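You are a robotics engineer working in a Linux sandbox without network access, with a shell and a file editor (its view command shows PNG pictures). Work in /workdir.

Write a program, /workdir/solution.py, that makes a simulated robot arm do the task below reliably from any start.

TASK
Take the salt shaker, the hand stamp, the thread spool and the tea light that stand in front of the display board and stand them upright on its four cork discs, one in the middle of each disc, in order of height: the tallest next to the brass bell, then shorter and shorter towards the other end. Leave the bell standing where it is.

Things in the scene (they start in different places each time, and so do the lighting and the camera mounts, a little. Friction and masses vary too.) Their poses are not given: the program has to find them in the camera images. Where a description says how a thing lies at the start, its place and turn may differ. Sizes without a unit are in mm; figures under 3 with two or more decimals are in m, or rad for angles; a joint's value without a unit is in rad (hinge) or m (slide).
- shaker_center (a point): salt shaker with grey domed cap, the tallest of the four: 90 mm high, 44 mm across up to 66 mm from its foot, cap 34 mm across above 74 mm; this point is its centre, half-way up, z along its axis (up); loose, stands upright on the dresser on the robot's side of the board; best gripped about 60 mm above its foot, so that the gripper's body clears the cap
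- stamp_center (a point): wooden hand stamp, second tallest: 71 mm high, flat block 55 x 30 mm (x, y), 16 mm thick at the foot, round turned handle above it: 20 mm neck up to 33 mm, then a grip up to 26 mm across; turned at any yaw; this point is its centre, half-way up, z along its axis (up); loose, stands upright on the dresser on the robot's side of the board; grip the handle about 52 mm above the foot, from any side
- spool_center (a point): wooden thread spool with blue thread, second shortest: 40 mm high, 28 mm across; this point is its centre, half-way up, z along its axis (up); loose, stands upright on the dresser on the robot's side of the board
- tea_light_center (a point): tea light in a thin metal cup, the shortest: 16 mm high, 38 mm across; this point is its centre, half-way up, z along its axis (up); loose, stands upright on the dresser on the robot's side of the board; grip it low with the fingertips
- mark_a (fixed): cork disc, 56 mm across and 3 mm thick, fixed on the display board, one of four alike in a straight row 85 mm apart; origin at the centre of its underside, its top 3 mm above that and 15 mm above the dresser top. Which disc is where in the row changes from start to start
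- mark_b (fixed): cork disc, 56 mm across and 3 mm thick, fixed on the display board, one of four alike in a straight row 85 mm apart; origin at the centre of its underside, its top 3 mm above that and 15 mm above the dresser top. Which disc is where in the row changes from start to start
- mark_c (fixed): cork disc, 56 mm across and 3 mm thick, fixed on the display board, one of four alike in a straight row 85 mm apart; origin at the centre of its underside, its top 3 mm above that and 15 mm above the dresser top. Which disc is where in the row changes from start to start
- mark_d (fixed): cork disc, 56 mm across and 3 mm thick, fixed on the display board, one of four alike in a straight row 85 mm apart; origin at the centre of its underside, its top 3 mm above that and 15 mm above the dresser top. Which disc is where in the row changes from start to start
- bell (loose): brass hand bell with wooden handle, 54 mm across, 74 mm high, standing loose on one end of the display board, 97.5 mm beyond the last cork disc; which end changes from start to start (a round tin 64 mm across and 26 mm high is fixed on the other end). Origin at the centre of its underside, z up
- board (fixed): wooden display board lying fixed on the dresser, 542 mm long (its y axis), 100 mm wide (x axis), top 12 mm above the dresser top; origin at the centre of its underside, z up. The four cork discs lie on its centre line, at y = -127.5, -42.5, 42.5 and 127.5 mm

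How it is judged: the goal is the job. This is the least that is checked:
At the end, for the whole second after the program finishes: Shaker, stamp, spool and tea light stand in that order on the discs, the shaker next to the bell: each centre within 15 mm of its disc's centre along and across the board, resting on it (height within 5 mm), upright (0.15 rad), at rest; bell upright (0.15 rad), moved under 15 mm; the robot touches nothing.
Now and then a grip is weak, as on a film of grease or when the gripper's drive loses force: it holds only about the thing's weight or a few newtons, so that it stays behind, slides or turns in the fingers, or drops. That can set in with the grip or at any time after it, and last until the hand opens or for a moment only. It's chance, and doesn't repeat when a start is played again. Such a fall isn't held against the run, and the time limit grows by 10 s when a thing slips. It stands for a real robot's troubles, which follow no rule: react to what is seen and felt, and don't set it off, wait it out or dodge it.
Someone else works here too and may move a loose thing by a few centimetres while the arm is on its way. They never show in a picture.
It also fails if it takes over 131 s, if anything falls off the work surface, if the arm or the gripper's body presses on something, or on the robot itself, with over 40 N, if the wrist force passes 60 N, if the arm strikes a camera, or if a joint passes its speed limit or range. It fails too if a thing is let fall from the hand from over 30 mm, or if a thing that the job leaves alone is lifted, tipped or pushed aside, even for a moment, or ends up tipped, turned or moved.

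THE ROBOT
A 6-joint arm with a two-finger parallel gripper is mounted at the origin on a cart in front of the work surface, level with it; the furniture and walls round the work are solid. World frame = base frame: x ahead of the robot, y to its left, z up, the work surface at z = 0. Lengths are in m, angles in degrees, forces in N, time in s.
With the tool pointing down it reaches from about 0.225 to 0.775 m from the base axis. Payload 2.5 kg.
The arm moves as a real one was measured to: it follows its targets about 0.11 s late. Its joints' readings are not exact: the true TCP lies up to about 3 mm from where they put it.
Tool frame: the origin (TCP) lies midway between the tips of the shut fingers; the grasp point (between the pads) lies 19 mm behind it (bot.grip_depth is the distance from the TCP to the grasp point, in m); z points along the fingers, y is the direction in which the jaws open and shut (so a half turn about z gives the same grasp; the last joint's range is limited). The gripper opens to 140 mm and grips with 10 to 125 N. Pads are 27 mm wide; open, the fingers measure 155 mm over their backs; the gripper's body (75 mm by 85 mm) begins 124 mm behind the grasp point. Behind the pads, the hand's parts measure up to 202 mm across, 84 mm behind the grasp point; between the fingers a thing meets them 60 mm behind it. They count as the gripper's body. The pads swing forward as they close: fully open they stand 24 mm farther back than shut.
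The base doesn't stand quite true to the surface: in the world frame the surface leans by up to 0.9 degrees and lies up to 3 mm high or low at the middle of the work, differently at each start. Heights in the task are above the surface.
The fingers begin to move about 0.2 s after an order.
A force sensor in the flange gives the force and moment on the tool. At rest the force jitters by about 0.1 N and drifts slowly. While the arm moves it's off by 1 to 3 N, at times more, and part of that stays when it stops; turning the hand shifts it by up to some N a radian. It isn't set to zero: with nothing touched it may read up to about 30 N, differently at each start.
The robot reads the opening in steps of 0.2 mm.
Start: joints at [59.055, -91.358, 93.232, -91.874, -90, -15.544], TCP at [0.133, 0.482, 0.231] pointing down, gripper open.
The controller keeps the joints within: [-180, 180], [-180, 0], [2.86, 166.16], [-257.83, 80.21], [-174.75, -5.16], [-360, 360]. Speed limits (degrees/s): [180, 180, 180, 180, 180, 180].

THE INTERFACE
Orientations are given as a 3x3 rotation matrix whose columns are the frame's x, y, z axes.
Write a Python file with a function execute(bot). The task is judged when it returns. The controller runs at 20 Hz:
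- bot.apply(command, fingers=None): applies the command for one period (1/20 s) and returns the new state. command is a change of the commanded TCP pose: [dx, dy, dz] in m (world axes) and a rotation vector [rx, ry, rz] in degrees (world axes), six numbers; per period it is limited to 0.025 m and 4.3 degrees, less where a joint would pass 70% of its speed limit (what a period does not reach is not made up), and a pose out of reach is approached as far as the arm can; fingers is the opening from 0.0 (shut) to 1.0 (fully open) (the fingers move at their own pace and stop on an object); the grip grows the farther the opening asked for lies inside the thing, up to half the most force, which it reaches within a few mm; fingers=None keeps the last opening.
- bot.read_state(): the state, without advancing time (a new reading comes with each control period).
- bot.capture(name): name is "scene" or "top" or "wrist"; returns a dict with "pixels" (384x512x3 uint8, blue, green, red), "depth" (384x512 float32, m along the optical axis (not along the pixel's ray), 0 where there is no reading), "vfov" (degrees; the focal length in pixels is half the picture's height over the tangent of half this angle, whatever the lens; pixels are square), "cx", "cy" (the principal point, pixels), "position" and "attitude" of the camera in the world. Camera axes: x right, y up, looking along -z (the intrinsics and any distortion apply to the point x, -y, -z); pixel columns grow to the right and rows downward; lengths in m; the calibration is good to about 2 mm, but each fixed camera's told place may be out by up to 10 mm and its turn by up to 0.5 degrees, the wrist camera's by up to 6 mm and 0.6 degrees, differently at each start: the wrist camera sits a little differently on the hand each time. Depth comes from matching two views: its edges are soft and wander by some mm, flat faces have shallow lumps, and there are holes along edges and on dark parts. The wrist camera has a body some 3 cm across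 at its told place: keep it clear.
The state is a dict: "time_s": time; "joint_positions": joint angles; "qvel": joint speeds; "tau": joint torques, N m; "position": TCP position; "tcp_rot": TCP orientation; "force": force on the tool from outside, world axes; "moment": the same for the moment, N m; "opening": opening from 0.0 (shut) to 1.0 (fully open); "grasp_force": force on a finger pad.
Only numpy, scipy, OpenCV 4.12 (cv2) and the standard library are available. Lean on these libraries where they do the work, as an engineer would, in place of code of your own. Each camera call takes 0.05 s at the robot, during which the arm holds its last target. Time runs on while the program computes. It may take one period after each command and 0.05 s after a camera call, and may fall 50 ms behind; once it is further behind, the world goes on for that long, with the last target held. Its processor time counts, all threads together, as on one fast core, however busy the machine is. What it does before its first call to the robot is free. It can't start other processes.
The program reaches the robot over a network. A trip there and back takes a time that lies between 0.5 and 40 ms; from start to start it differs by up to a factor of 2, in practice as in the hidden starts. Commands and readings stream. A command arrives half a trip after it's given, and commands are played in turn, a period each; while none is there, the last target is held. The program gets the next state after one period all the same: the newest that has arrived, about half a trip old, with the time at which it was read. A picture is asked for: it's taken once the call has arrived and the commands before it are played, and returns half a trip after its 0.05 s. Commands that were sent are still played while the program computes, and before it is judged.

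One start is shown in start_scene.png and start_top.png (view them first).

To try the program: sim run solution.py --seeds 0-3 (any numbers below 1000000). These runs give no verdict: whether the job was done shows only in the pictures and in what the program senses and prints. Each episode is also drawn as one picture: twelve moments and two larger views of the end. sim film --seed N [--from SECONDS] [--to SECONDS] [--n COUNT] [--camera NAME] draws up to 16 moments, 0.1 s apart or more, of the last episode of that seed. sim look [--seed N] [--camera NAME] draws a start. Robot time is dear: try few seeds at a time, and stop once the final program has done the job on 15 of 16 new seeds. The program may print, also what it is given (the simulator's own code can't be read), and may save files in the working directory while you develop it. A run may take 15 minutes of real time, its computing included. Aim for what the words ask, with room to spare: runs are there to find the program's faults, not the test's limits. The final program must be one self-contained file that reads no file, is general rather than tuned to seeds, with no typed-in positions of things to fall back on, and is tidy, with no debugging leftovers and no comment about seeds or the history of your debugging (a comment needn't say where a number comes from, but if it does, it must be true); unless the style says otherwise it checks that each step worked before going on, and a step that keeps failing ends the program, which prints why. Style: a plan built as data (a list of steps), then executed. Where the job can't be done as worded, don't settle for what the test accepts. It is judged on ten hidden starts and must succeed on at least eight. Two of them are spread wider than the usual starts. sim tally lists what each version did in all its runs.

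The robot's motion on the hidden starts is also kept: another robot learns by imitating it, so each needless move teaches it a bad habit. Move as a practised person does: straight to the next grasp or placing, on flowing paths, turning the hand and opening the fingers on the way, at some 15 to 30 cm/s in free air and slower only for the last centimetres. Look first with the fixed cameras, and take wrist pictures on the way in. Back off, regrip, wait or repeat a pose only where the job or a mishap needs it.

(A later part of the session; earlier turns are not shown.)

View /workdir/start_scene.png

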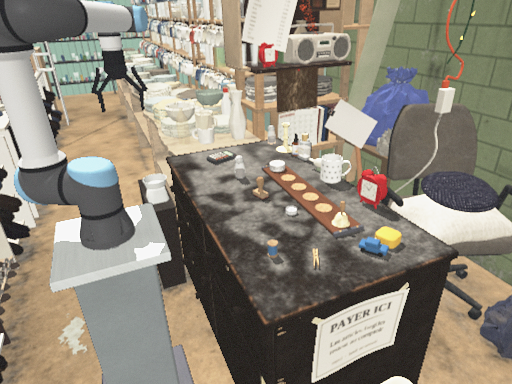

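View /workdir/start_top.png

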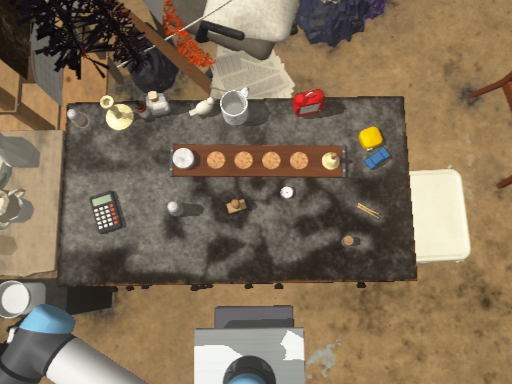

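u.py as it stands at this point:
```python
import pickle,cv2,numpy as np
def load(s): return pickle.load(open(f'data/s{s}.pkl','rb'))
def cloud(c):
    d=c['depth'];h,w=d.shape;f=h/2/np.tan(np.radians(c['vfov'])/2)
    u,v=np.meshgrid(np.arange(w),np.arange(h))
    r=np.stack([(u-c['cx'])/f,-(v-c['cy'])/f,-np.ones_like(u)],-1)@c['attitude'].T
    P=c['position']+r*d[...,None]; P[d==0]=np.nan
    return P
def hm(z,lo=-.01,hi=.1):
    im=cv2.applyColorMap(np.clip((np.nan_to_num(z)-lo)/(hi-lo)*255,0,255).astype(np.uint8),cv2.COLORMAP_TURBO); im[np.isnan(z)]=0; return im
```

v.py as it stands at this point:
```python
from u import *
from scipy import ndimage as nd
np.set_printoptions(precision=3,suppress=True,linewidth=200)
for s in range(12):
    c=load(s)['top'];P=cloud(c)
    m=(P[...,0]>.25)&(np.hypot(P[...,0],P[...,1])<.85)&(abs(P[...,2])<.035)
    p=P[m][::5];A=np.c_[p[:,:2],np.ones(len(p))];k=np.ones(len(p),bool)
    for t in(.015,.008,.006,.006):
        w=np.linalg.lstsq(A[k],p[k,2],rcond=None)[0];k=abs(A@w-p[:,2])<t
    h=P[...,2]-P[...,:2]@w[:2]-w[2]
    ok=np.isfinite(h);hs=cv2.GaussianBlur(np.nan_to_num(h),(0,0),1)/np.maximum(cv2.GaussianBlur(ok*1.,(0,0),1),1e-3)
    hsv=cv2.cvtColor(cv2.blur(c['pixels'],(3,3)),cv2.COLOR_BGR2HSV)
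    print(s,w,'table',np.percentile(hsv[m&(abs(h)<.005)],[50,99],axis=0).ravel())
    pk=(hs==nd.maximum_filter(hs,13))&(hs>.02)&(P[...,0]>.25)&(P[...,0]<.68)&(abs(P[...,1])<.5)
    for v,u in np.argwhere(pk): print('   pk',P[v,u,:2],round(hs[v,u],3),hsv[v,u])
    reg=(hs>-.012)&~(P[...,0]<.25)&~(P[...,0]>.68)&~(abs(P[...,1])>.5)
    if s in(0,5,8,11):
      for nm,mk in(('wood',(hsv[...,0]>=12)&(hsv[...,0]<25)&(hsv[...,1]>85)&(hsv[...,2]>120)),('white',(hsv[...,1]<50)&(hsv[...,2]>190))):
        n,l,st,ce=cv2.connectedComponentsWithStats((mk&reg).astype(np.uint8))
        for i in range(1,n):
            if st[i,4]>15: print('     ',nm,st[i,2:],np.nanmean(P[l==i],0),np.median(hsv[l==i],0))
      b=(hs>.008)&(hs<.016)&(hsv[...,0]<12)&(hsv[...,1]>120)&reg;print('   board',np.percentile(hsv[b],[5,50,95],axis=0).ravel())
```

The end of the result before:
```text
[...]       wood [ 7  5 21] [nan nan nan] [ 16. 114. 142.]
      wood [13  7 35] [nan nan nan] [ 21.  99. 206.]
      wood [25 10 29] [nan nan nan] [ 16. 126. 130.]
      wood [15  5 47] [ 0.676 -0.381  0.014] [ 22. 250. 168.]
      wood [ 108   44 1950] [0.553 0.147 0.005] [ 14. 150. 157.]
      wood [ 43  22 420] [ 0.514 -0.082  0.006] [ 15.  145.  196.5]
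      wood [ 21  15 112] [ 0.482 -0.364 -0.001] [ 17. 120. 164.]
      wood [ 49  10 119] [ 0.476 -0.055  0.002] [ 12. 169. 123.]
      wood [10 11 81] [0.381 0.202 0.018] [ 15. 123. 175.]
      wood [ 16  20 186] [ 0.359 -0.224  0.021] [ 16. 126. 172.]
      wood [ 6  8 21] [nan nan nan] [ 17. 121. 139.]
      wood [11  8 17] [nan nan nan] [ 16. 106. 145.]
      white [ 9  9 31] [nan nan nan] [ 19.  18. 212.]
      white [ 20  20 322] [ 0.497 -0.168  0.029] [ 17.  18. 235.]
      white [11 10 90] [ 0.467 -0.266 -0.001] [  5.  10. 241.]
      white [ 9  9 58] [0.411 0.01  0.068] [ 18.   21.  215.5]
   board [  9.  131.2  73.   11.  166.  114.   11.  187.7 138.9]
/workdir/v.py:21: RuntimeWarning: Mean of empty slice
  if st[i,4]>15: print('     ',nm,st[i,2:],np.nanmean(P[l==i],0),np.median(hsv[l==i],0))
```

```bash
cd /workdir; cat > v.py <<'E'
from u import *
np.set_printoptions(precision=3,suppress=True,linewidth=200)
d=load(0);ims=[]
for n in('top','scene'):
    P=cloud(d[n]);m=(P[...,0]>.3)&(P[...,0]<.95)&(abs(P[...,1])<.6)&(P[...,2]>.05)
    z=P[...,2].copy();z[~m]=np.nan
    ims.append(np.hstack([d[n]['pixels'],hm(z,0,1.2)]))
    p=P[m]
    for z0 in np.arange(.05,1.1,.1):
        q=p[(p[:,2]>z0)&(p[:,2]<z0+.1)]
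        if len(q)>5: print(n,round(z0,2),len(q),q.min(0),q.max(0))
cv2.imwrite('a.png',cv2.resize(np.vstack(ims),None,fx=1.7,fy=1.7))
E
python3 v.py
```

View /workdir/a.png

```text
top 0.05 1812 [ 0.361 -0.249  0.05 ] [0.941 0.546 0.145]
top 0.15 6 [0.842 0.13  0.157] [0.891 0.378 0.248]
top 0.25 9 [0.808 0.206 0.262] [0.939 0.42  0.345]
top 0.35 33 [0.741 0.065 0.351] [0.948 0.414 0.45 ]
top 0.45 36 [0.71  0.059 0.45 ] [0.882 0.37  0.548]
top 0.55 60 [0.651 0.063 0.551] [0.813 0.318 0.649]
top 0.65 109 [0.603 0.087 0.654] [0.751 0.28  0.749]
top 0.75 143 [0.552 0.074 0.75 ] [0.701 0.231 0.849]
top 0.85 100 [0.502 0.078 0.851] [0.637 0.198 0.95 ]
top 0.95 209 [0.46  0.055 0.951] [0.568 0.161 1.05 ]
top 1.05 1215 [0.441 0.049 1.05 ] [0.503 0.115 1.117]
scene 0.05 1497 [ 0.356 -0.247  0.05 ] [0.939 0.59  0.141]
```

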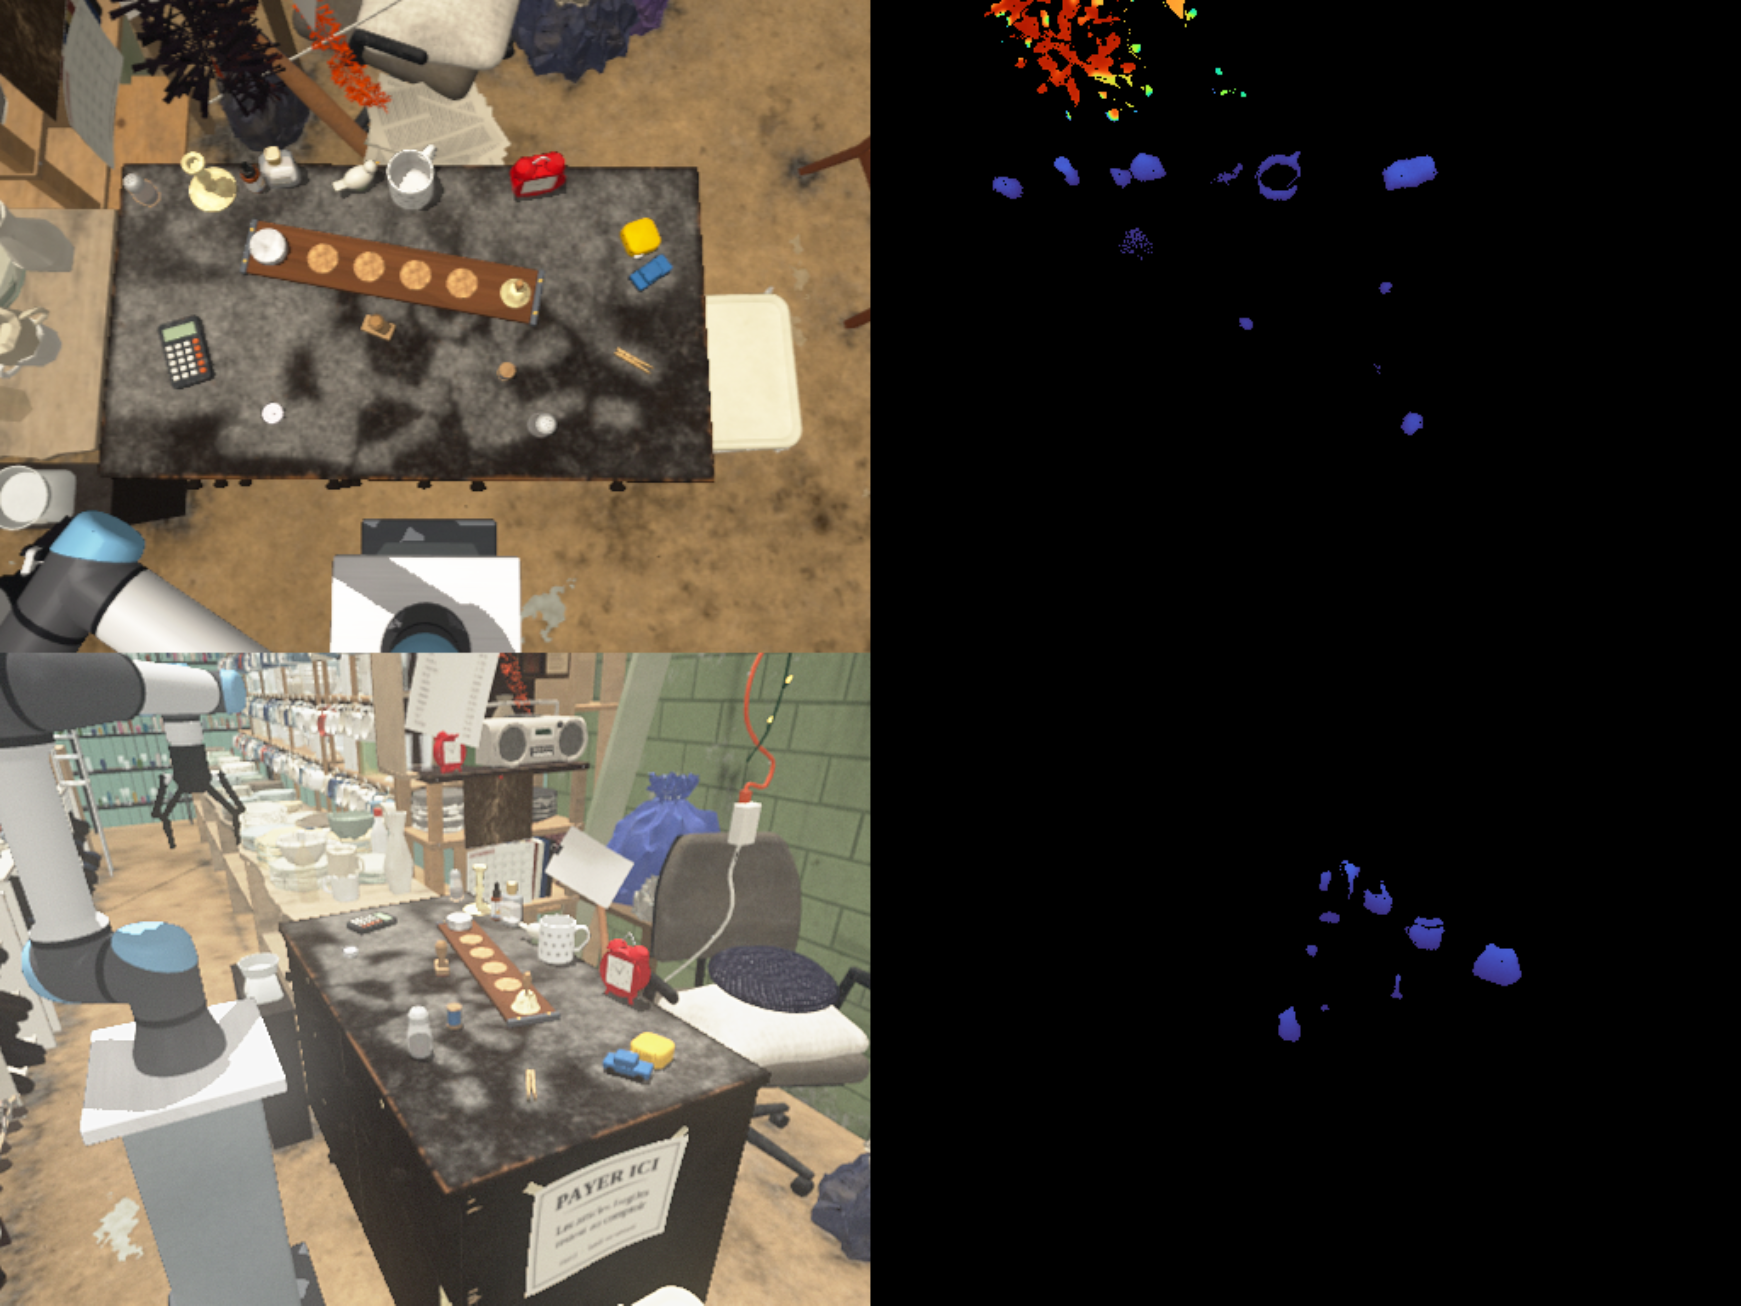

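```bash
cd /workdir; cat > ex1.py <<'E'
import numpy as np, pickle, time
from scipy.spatial.transform import Rotation as Ro
def execute(bot):
    L=[];C=[]
    st=bot.read_state();R=st['tcp_rot']
    cur=np.r_[st['position'],np.degrees(np.arctan2(R[1,0],R[0,0]))]
    def cap(tag,n='wrist'):
        c=bot.capture(n);c['tag']=tag;c['state']=bot.read_state();C.append(c)
    def step(p,f=None):
        nonlocal cur
        d=p-cur;s=bot.apply([*d[:3],0,0,d[3]],f);cur=p.copy();s['cmd']=cur;L.append(s);return s
    def mv(p,T,f=None,caps=()):
        p=np.array(p,float);a=cur.copy();n=int(T*20)
        for i in range(1,n+1):
            t=i/n;step(a+(p-a)*t*t*(3-2*t),f)
            if i in caps: cap('moving')
    def wait(n,f=None):
        for i in range(n): step(cur,f)
    cap('start')
    mv([.4,.271,.09,0],2.2,.5,(25,33));wait(6);cap('tea')
    mv([.55,.09,.12,0],1.5,.5,(10,20));wait(6);cap('stamp')
    mv([.55,.09,.12,70],1.5);wait(6);cap('stamp70')
    mv([.55,.09,.12,-70],2.6);wait(6);cap('stamp-70')
    mv([.473,-.137,.12,0],1.8,.4,(12,24));wait(6);cap('spool')
    mv([.381,-.19,.14,0],1.,.55);wait(6);cap('shaker')
    mv([.42,0,.13,0],1.2,0);mv([.42,0,.02,0],1);wait(6);cap('shut');cap('top','top')
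    f0=L[-1]['force']
    for i in range(60):
        s=step(cur-[0,0,.0006,0])
        if s['force'][2]-f0[2]>4: break
    wait(8);mv([.42,0,.05,0],.6);wait(25,1.);cap('open')
    pickle.dump((L,C),open('data/ex1.pkl','wb'))
E
sim run ex1.py --seeds 0; cat > v.py <<'E'
from u import *
np.set_printoptions(precision=4,suppress=True,linewidth=200)
L,C=pickle.load(open('data/ex1.pkl','rb'))
for a,b in zip(L[:52],L[1:53]): print(round(b['time_s'],3),b['position'],b['cmd'],round(np.linalg.norm(b['position']-a['position'])/max(1e-3,b['time_s']-a['time_s']),3),b['force'].round(1),round(b['opening'],3))
for b in L[-56:-20]: print(round(b['time_s'],3),b['position'],b['cmd'],b['force'].round(1),round(b['opening'],3),b['grasp_force'])
ims=[np.hstack([c['pixels'],hm(cloud(c)[...,2])]) for c in C[1:]]
ims=[ims[i] for i in(0,2,3,5,9,10,11,12)]
cv2.imwrite('a.png',np.vstack([np.hstack(ims[i:i+2]) for i in range(0,8,2)]))
E
python3 v.py
```

View /workdir/a.png

```text
seed 0: ran (20.77 s, 0.06 s of it while the program computed)
  peaks (forces smoothed over 0.04 s; joint_speed as a share of its limit): {'wrist_N': 54.76, 'joint_speed': 0.45}
seed 0 drawn, picture: /workdir/pics/film_13_0.png
1 run
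0.15 [0.133  0.4819 0.2311] [ 0.1344  0.4808  0.2303 74.1514] 0.004 [  4.7   9.7 -15.4] 1.0
0.2 [0.1336 0.4815 0.2308] [ 0.1363  0.4792  0.2293 73.6067] 0.016 [  3.6   9.8 -15.8] 1.0
0.25 [0.1348 0.4805 0.2302] [ 0.139   0.4771  0.2279 72.8623] 0.033 [  4.3   9.4 -15.7] 1.0
0.3 [0.1367 0.479  0.2292] [ 0.1424  0.4745  0.2261 71.9288] 0.052 [  3.8   9.1 -15.4] 0.93
0.35 [0.1393 0.477  0.2278] [ 0.1463  0.4713  0.224  70.8166] 0.071 [  4.6  10.7 -15.1] 0.841
0.4 [0.1425 0.4744 0.2261] [ 0.1509  0.4677  0.2216 69.5362] 0.09 [  4.7   9.6 -15.1] 0.752
0.45 [0.1464 0.4714 0.224 ] [ 0.1561  0.4637  0.2189 68.0982] 0.108 [  5.1   9.5 -15.4] 0.662
0.5 [0.1509 0.4678 0.2217] [ 0.1618  0.4592  0.2159 66.5131] 0.124 [  5.4   9.4 -15.5] 0.573
0.55 [0.156  0.4638 0.219 ] [ 0.1679  0.4543  0.2126 64.7914] 0.14 [  5.3   9.7 -16.3] 0.505
0.6 [0.1616 0.4594 0.216 ] [ 0.1745  0.4491  0.2091 62.9436] 0.154 [  5.5   8.9 -15.5] 0.5
0.65 [0.1677 0.4546 0.2128] [ 0.1816  0.4435  0.2054 60.9801] 0.168 [  5.9  10.2 -14.9] 0.5
0.7 [0.1743 0.4495 0.2094] [ 0.189   0.4377  0.2015 58.9116] 0.181 [  5.6   9.1 -15.6] 0.5
0.75 [0.1813 0.444  0.2057] [ 0.1967  0.4315  0.1974 56.7485] 0.192 [  5.9   8.8 -14.9] 0.5
0.8 [0.1886 0.4382 0.2018] [ 0.2048  0.4252  0.1932 54.5014] 0.203 [  6.7   9.2 -15.8] 0.5
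0.85 [0.1963 0.4321 0.1977] [ 0.2131  0.4186  0.1888 52.1806] 0.212 [  8.1   7.8 -15.3] 0.5
0.9 [0.2043 0.4258 0.1935] [ 0.2216  0.4119  0.1842 49.7968] 0.22 [  7.7   8.4 -15.8] 0.5
0.95 [0.2126 0.4193 0.1891] [ 0.2304  0.405   0.1796 47.3605] 0.228 [  7.7   7.4 -15.9] 0.5
1.0 [0.2211 0.4126 0.1846] [ 0.2392  0.398   0.1749 44.8821] 0.234 [  8.5   8.2 -16.3] 0.5
1.05 [0.2298 0.4058 0.1801] [ 0.2482  0.3909  0.1702 42.3722] 0.24 [  9.    7.6 -15.9] 0.5
1.1 [0.2386 0.3988 0.1754] [ 0.2573  0.3837  0.1654 39.8413] 0.244 [  9.4   7.5 -16. ] 0.5
1.15 [0.2476 0.3917 0.1707] [ 0.2664  0.3765  0.1606 37.2999] 0.247 [ 10.2   6.9 -15.8] 0.5
1.2 [0.2566 0.3846 0.1659] [ 0.2755  0.3693  0.1558 34.7585] 0.249 [ 11.    7.6 -16.3] 0.5
1.25 [0.2657 0.3775 0.1611] [ 0.2846  0.3622  0.151  32.2276] 0.25 [ 10.1   6.1 -15.3] 0.5
1.3 [0.2748 0.3703 0.1563] [ 0.2936  0.3551  0.1462 29.7177] 0.25 [  9.7   6.  -15.8] 0.5
1.4 [0.2894 0.3583 0.1483] [ 0.3024  0.3481  0.1416 27.2393] 0.205 [ 10.8   7.  -16.4] 0.5
1.45 [0.2954 0.3538 0.1454] [ 0.3112  0.3412  0.1369 24.803 ] 0.16 [ 10.3   5.2 -15.3] 0.5
1.5 [0.3027 0.3482 0.1416] [ 0.3197  0.3344  0.1324 22.4192] 0.2 [ 11.1   6.5 -15.5] 0.5
1.55 [0.3108 0.3419 0.1373] [ 0.328   0.3279  0.128  20.0984] 0.221 [ 11.5   5.3 -15.8] 0.5
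1.6 [0.319  0.3353 0.1329] [ 0.3361  0.3215  0.1238 17.8513] 0.228 [ 12.1   5.5 -16.2] 0.5
1.65 [0.3272 0.3288 0.1286] [ 0.3438  0.3154  0.1197 15.6882] 0.227 [ 12.9   5.  -15.8] 0.5
1.7 [0.3352 0.3225 0.1243] [ 0.3512  0.3095  0.1158 13.6196] 0.221 [ 12.1   3.1 -15.9] 0.5
1.75 [0.3429 0.3163 0.1202] [ 0.3582  0.304   0.1121 11.6562] 0.214 [ 12.7   3.9 -16.8] 0.5
1.85 [0.3549 0.3066 0.1137] [0.3649 0.2987 0.1086 9.8084] 0.167 [ 13.    2.7 -16.2] 0.5
1.9 [0.3595 0.3031 0.1114] [0.371  0.2939 0.1053 8.0867] 0.124 [ 12.6   2.6 -15.4] 0.5
1.95 [0.3649 0.2989 0.1087] [0.3767 0.2894 0.1023 6.5016] 0.147 [ 13.6   2.9 -16. ] 0.5
2.0 [0.3705 0.2945 0.1057] [0.3819 0.2853 0.0996 5.0636] 0.156 [ 12.5   1.8 -16. ] 0.5
2.05 [0.376  0.2901 0.1027] [0.3864 0.2817 0.0972 3.7832] 0.152 [ 13.9   1.2 -16. ] 0.5
2.1 [0.381  0.2861 0.1   ] [0.3904 0.2786 0.0951 2.671 ] 0.141 [ 12.7   1.1 -15.8] 0.5
2.15 [0.3856 0.2824 0.0976] [0.3938 0.2759 0.0933 1.7375] 0.127 [ 12.8   1.7 -16.4] 0.5
2.2 [0.3896 0.2792 0.0955] [0.3964 0.2738 0.0919 0.9931] 0.111 [ 12.3   1.  -15.9] 0.5
2.25 [0.393  0.2766 0.0937] [0.3984 0.2723 0.0908 0.4484] 0.093 [ 13.    0.6 -15.5] 0.5
2.3 [0.3957 0.2744 0.0922] [0.3996 0.2713 0.0902 0.1138] 0.075 [ 12.9   1.3 -15.8] 0.5
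2.35 [0.3976 0.2728 0.0912] [0.4   0.271 0.09  0.   ] 0.055 [ 13.7  -0.3 -16.6] 0.5
2.4 [0.3989 0.2718 0.0905] [0.4   0.271 0.09  0.   ] 0.035 [ 13.1   0.6 -16.6] 0.5
2.45 [0.3995 0.2713 0.0902] [0.4   0.271 0.09  0.   ] 0.018 [ 12.9   0.7 -16.1] 0.5
2.5 [0.3998 0.2711 0.09  ] [0.4   0.271 0.09  0.   ] 0.007 [ 12.9   0.3 -15.9] 0.5
2.55 [0.3999 0.271  0.09  ] [0.4   0.271 0.09  0.   ] 0.003 [ 13.1   0.2 -16.2] 0.5
2.6 [0.4   0.271 0.09 ] [0.4   0.271 0.09  0.   ] 0.001 [ 13.1   0.5 -15.9] 0.5
2.65 [0.4   0.271 0.09 ] [0.4   0.271 0.09  0.   ] 0.0 [ 13.5   0.4 -16.1] 0.5
2.75 [0.4   0.271 0.09 ] [0.4005 0.2704 0.0901 0.    ] 0.0 [ 12.7   0.5 -16. ] 0.5
2.8 [0.4002 0.2707 0.09  ] [0.4019 0.2687 0.0904 0.    ] 0.006 [ 13.1   0.7 -16.1] 0.5
2.85 [0.4009 0.2699 0.0902] [0.4042 0.2659 0.0908 0.    ] 0.022 [ 12.4   0.3 -16. ] 0.5
16.617 [0.42   0.     0.0099] [0.42   0.     0.0086 0.    ] [ 13.1   0.4 -15.5] 0.0 0.0
16.667 [0.42   0.     0.0093] [0.42  0.    0.008 0.   ] [ 13.    0.8 -15.6] 0.0 0.0
16.717 [0.42   0.     0.0087] [0.42   0.     0.0074 0.    ] [ 12.8   1.2 -15.7] 0.0 0.0
16.767 [ 0.42   -0.      0.0081] [0.42   0.     0.0068 0.    ] [ 12.8   0.4 -16. ] 0.0 0.0
16.817 [0.42   0.     0.0075] [0.42   0.     0.0062 0.    ] [ 13.3   0.6 -16.1] 0.0 0.0
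16.867 [0.42   0.     0.0069] [0.42   0.     0.0056 0.    ] [ 13.4   0.5 -15.7] 0.0 0.0
16.917 [ 0.42   -0.      0.0063] [0.42  0.    0.005 0.   ] [ 13.5   0.1 -15.6] 0.0 0.0
16.967 [0.42   0.     0.0057] [0.42   0.     0.0044 0.    ] [ 12.9  -0.3 -15.9] 0.0 0.0
17.017 [0.42   0.     0.0051] [0.42   0.     0.0038 0.    ] [ 13.3   0.1 -15.5] 0.0 0.0
17.067 [0.42   0.     0.0045] [0.42   0.     0.0032 0.    ] [ 13.3   0.1 -15.3] 0.0 0.0
17.117 [ 0.4201 -0.      0.004 ] [0.42   0.     0.0026 0.    ] [ 3.2  3.1 11.4] 0.0 13.390294077216822
17.167 [ 0.4201 -0.0001  0.0039] [0.42   0.     0.0026 0.    ] [-5.1  4.8 28. ] 0.0 21.45125194452703
17.217 [ 0.4202 -0.0001  0.0039] [0.42   0.     0.0026 0.    ] [-7.9  5.6 33.2] 0.0 24.22847807232756
17.267 [ 0.4202 -0.0001  0.0039] [0.42   0.     0.0026 0.    ] [-8.8  5.8 34.2] 0.0 24.789713602513075
17.317 [ 0.4202 -0.0001  0.0039] [0.42   0.     0.0026 0.    ] [-8.8  5.5 34.4] 0.0 24.865272996830754
17.367 [ 0.4202 -0.0001  0.0039] [0.42   0.     0.0026 0.    ] [-9.2  5.7 34.5] 0.0 24.855715557932854
17.417 [ 0.4202 -0.0001  0.0039] [0.42   0.     0.0026 0.    ] [-9.2  5.5 34.2] 0.0 24.839634052477777
17.467 [ 0.4202 -0.0001  0.0039] [0.42   0.     0.0026 0.    ] [-9.1  5.3 34.6] 0.0 24.826300508575514
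17.517 [ 0.4202 -0.0001  0.0039] [0.42   0.     0.0026 0.    ] [-9.3  5.7 34.6] 0.0 24.828706727712415
17.567 [ 0.4202 -0.0001  0.0039] [0.42   0.     0.0035 0.    ] [-7.9  5.5 30.5] 0.0 23.166473596938886
17.617 [ 0.4201 -0.      0.0041] [0.42   0.     0.0061 0.    ] [3.3 2.7 3.5] 0.0 9.594839015007892
17.667 [0.42   0.     0.0047] [0.42 0.   0.01 0.  ] [ 12.6   0.1 -16.3] 0.0 0.0
17.717 [0.4199 0.0001 0.0069] [0.42   0.     0.0149 0.    ] [ 12.3   1.7 -16.7] 0.0 0.0
17.767 [0.4198 0.0001 0.0104] [0.42   0.     0.0204 0.    ] [ 12.4   0.6 -16.9] 0.0 0.0
17.817 [0.4199 0.     0.0149] [0.42   0.     0.0263 0.    ] [ 12.8   0.5 -16.2] 0.0 0.0
17.867 [0.4199 0.     0.0202] [0.42   0.     0.0322 0.    ] [ 13.3   0.3 -16.5] 0.0 0.0
17.917 [ 0.42   -0.      0.0258] [0.42   0.     0.0377 0.    ] [ 13.4   1.  -15.7] 0.0 0.0
17.967 [ 0.4201 -0.      0.0315] [0.42   0.     0.0426 0.    ] [ 13.3   0.6 -15.1] 0.0 0.0
18.017 [ 0.4201 -0.      0.0368] [0.42   0.     0.0465 0.    ] [ 13.    0.6 -15.8] 0.0 0.0
18.067 [ 0.4202 -0.      0.0416] [0.42   0.     0.0491 0.    ] [ 13.    1.4 -15.1] 0.0 0.0
18.117 [ 0.4202 -0.0001  0.0454] [0.42 0.   0.05 0.  ] [ 13.5   0.7 -15.5] 0.0 0.0
18.167 [ 0.4202 -0.0001  0.0479] [0.42 0.   0.05 0.  ] [ 13.4   0.6 -15.8] 0.0 0.0
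18.217 [ 0.4202 -0.0001  0.0492] [0.42 0.   0.05 0.  ] [ 12.6  -0.2 -15.9] 0.0 0.0
18.267 [ 0.4201 -0.      0.0497] [0.42 0.   0.05 0.  ] [ 12.7   0.2 -16.3] 0.0 0.0
18.317 [ 0.4201 -0.      0.0499] [0.42 0.   0.05 0.  ] [ 13.   -0.5 -16.2] 0.0 0.0
18.367 [ 0.42 -0.    0.05] [0.42 0.   0.05 0.  ] [ 12.8  -0.4 -16.2] 0.071 0.0
```

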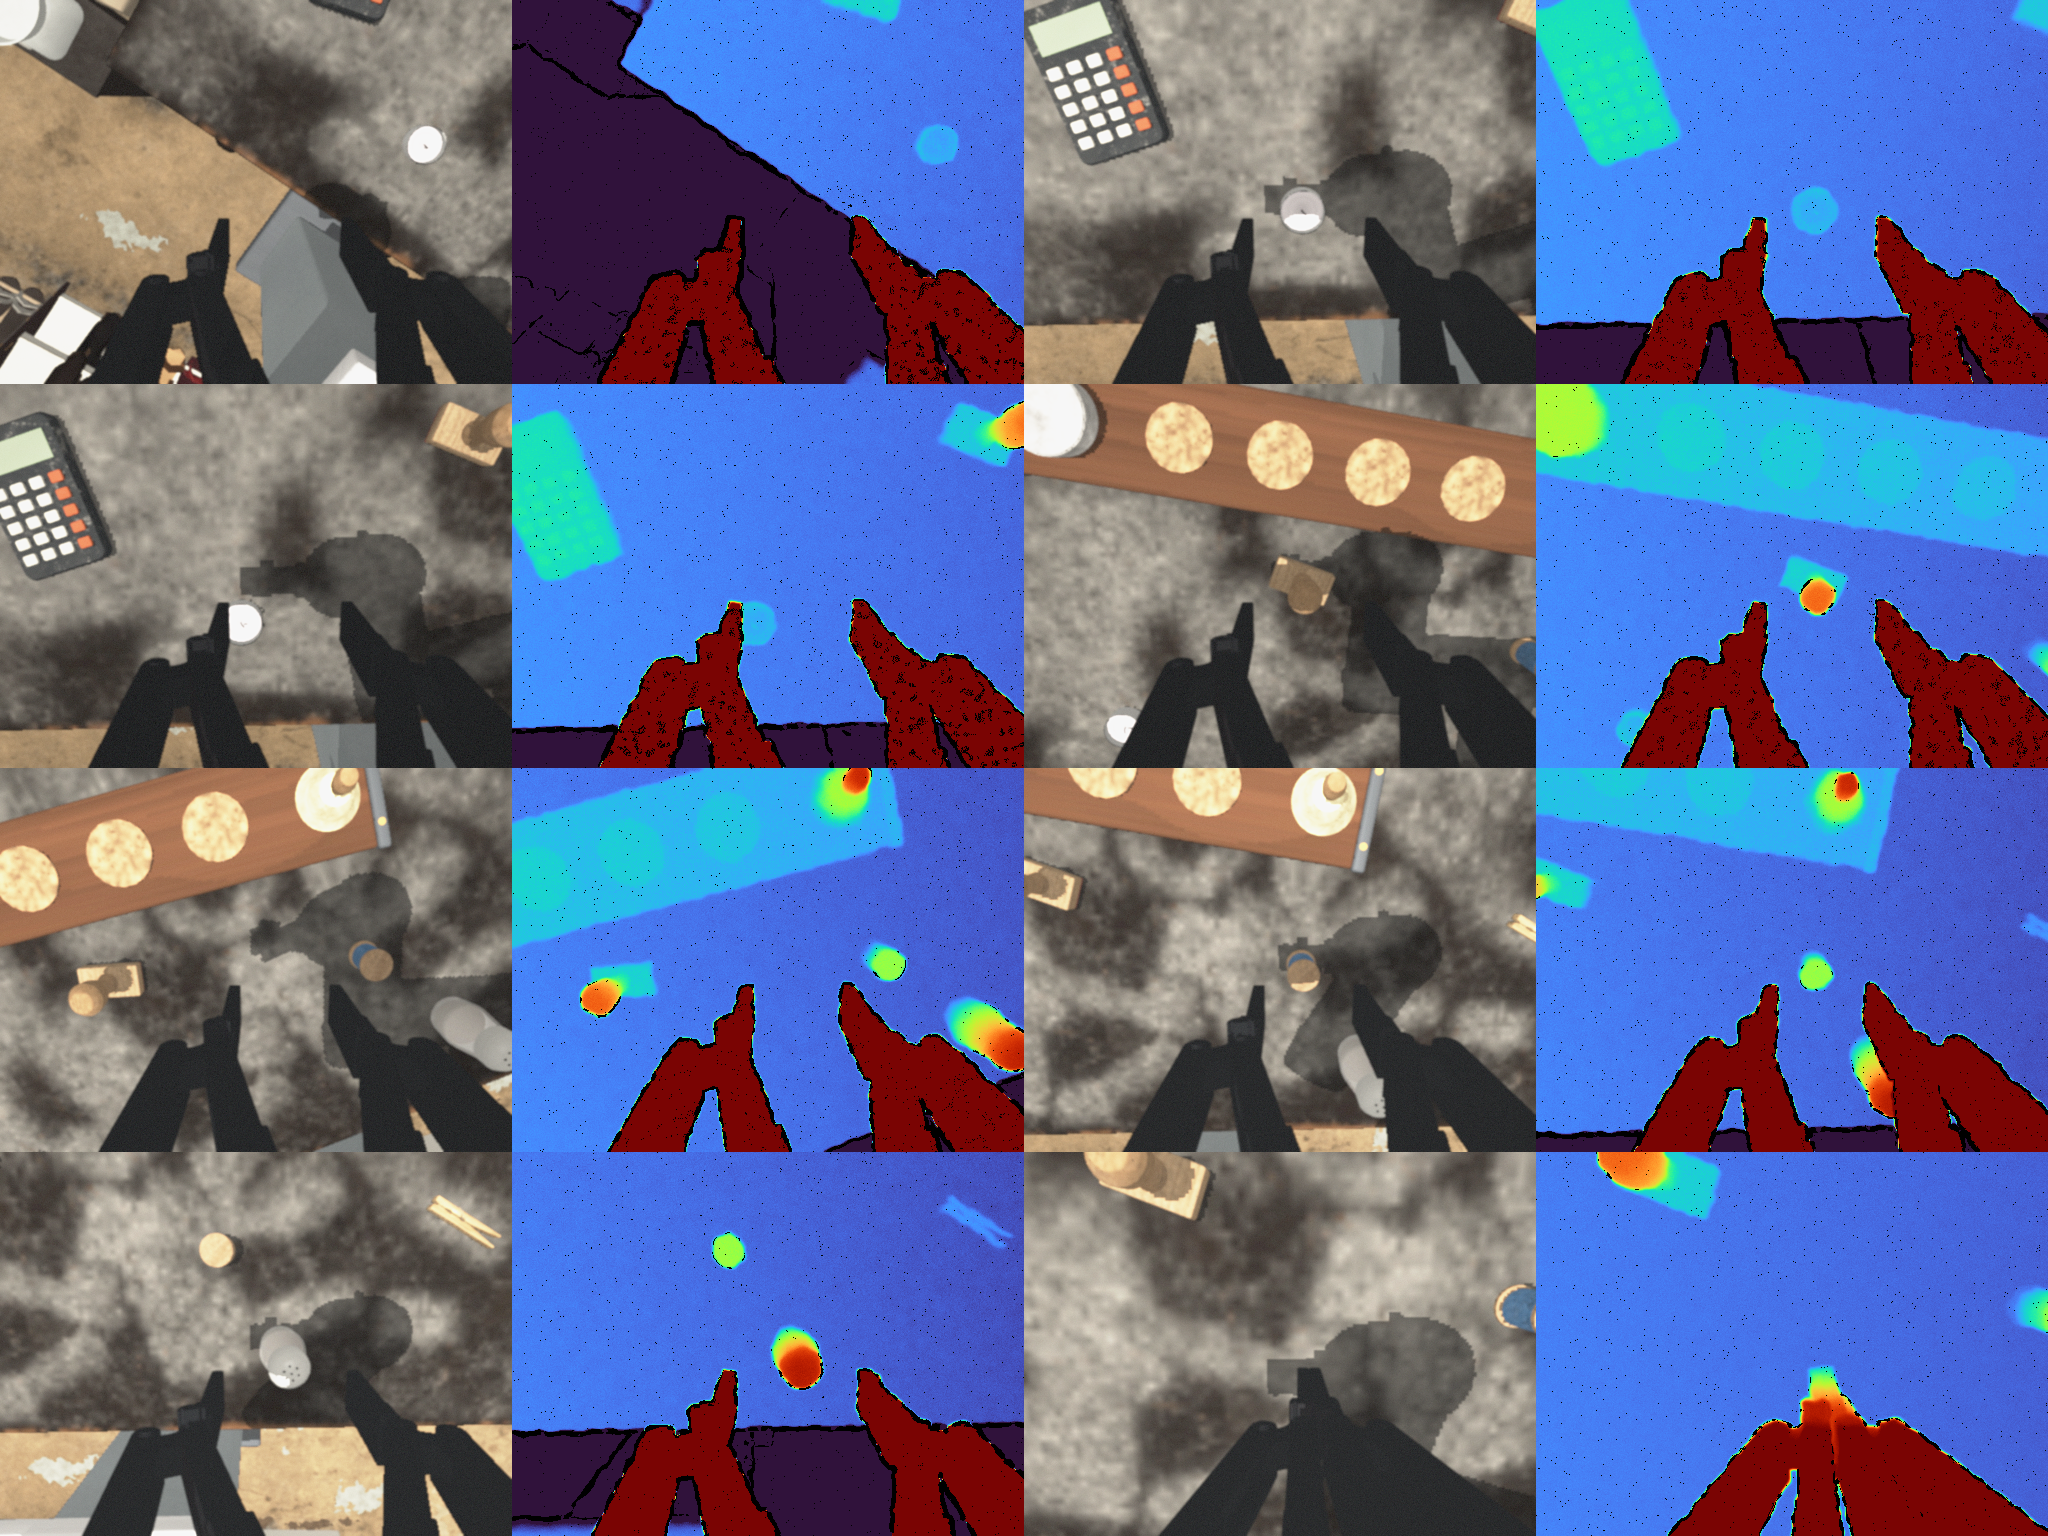

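```bash
cd /workdir; cat > v.py <<'E'
from u import *
from scipy import ndimage as nd
np.set_printoptions(precision=2,suppress=True,linewidth=200)
def tip(c,st):
    f=192/np.tan(np.radians(c['vfov'])/2)
    T=(cloud(c)-st['position'])@st['tcp_rot']
    u0,v0=132,202
    g=c['pixels'][v0:v0+75,u0:u0+60,2].astype(float)
    lo,hi=np.percentile(g,[15,70]);a=np.clip((hi-g)/(hi-lo)*1.6-.3,0,1)
    top=np.argmax((a>.5).sum(1)>=5)
    cols=np.flatnonzero(a[top+1]>.5)[2:-2]
    vt=top+4-a[max(top-4,0):top+4,cols].sum(0).mean()-.5
    rows=np.arange(top+8,top+32);c0=cols[len(cols)//2]
    e=c0+a[rows,c0:c0+16].sum(1)-.5
    ut=np.polyval(np.polyfit(rows,e,1),vt+20)
    out=[ut+u0,vt+v0]
    for du,dv in((-14,22),(-18,34)):
        uu,vv=np.meshgrid(np.arange(-4,5),np.arange(-5,6))
        d=nd.map_coordinates(np.where(c['depth']>0,c['depth'],np.nan),[vt+v0+dv+vv,ut+u0+du+uu],order=1)
        out.append(np.nanmedian(d)*1e3)
    for sg in(-1,1):
        m=(T[...,2]<-.045)&(T[...,2]>-.11)&(T[...,1]*sg>0)
        out+=list(np.nanmedian(T[m],0)[:1]*1e3)
    return np.array(out),T
ims=[]
for s in range(12):
    d=load(s);o,T=tip(d['wrist'],d['state']);print(s,o)
    if s<4:
        p=T[T[...,2]<0]*1e3
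        im=np.zeros((420,720,3),np.uint8)
        col=hm(p[:,:1],-15,25)[:,0]
        im[np.clip((p[:,2]+140)*3,0,419).astype(int),np.clip((p[:,1]+120)*3,0,719).astype(int)]=col
        ims.append(cv2.dilate(im,np.ones((2,2))))
L,C=pickle.load(open('data/ex1.pkl','rb'))
for c in C:
    if c['tag'] in('top','start'):continue
    P=cloud(c);m=(P[...,0]>.3)&(abs(P[...,2])<.012)
    p=P[m][::5];A=np.c_[p[:,:2]-[.42,0],np.ones(len(p))];k=np.ones(len(p),bool)
    for t in(.006,.003,.002,.001,.001):
        w=np.linalg.lstsq(A[k],p[k,2],rcond=None)[0];k=abs(A@w-p[:,2])<t
    h=P[...,2]-(P[...,:2]-[.42,0])@w[:2]-w[2]
    s=''
    for nm,xy,H in(('sh',(.381,-.19),.09),('st',(.55,.09),.071),('sp',(.473,-.137),.04),('te',(.4,.271),.016)):
        m=(np.linalg.norm(P[...,:2]-xy,axis=-1)<.04)&(abs(h-H)<.008)
        if m.sum()>50: s+=f' {nm} {P[m][:,:2].mean(0)*1e3} {np.percentile(h[m],[50,90])*1e3}'
    print(c['tag'],w*1e3,round(np.std((A@w-p[:,2])[k])*1e3,2),s)
    if c['tag'] in('tea','spool','shut','open'):
        st=c['state'];T=(P-st['position'])@st['tcp_rot']
        p=T[T[...,2]<0.008]*1e3
        im=np.zeros((420,720,3),np.uint8)
        col=hm(p[:,:1],-15,25)[:,0]
        im[np.clip((p[:,2]+130)*3,0,419).astype(int),np.clip((p[:,1]+120)*3,0,719).astype(int)]=col
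        ims.append(cv2.dilate(im,np.ones((2,2))))
for im in ims: im[::30,:]//=2;im[::30,:]+=60;im[:,::30]//=2;im[:,::30]+=60
cv2.imwrite('a.png',np.vstack([np.hstack(ims[i:i+2]) for i in range(0,8,2)]))
E
python3 v.py
```

View /workdir/a.png

```text
0 [166.47 229.01 185.1  172.96   6.04   5.18]
1 [157.55 226.73 187.03 178.85   6.68   5.28]
2 [167.41 228.05 188.56 178.7    6.69   3.85]
3 [163.21 222.8  182.87 175.63   9.07   7.53]
4 [166.38 217.98 188.04 179.2   11.5   10.02]
5 [167.43 213.05 184.93 174.38  14.34  11.71]
6 [165.37 224.94 182.94 173.84   9.01   6.93]
7 [161.48 223.76 186.06 178.54   8.12   8.4 ]
8 [161.37 223.78 186.31 178.99   7.93   6.07]
9 [168.33 221.86 183.   177.37   9.8    7.68]
10 [159.43 225.78 189.62 183.26   7.08   3.91]
11 [170.   227.98 188.61 181.49   5.87   4.5 ]
moving [-5.82 14.57  1.58] 0.52  te [391.87 268.18] [ 9.58 11.31]
moving [-3.36 15.9   1.96] 0.51  te [390.7  268.78] [ 9.52 10.91]
tea [-0.6  16.92  2.37] 0.51  te [390.01 269.52] [ 9.55 10.87]
moving [-0.74 16.64  2.69] 0.51  st [544.05  96.9 ] [65.98 69.56] te [389.3  266.55] [ 9.66 12.08]
moving [-1.19 16.4   3.43] 0.51  st [545.67  89.76] [69.33 70.87] te [409.4  273.64] [13.55 21.11]
stamp [-1.1  16.09  4.12] 0.51  st [546.32  87.48] [69.35 70.9 ] te [390.78 274.17] [10.2  12.64]
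stamp70 [-9.12  7.77  5.93] 0.51  st [548.2   87.45] [69.29 70.95] te [389.63 266.49] [ 9.76 11.97]
stamp-70 [ 9.7  11.53  3.11] 0.52  st [546.44  89.26] [69.36 70.89] te [396.45 254.84] [11.69 14.5 ]
moving [ 7.78 13.34  3.43] 0.52  st [540.32  84.5 ] [69.28 72.37] sp [ 468.26 -135.12] [39.66 40.82]
moving [ 2.09 15.89  4.87] 0.51  sh [ 376.83 -193.68] [86.46 88.81] st [543.63  84.78] [69.27 70.99] sp [ 465.93 -138.04] [39.85 40.97]
spool [-2.32 15.78  5.84] 0.51  sh [ 376.46 -193.59] [86.92 89.93] sp [ 465.77 -139.28] [39.6  40.58]
shaker [-3.12 15.81  6.04] 0.52  sh [ 372.87 -199.22] [87.47 89.2 ] sp [ 463.47 -138.49] [39.84 40.97]
shut [-1.87 15.96  4.61] 0.49  st [537.41  84.62] [68.6  70.93] sp [ 465.97 -127.33] [36.16 39.59]
open [-1.96 16.07  4.67] 0.5  st [541.1  85.1] [69.67 71.09] sp [ 466.85 -135.95] [39.84 40.82]
```

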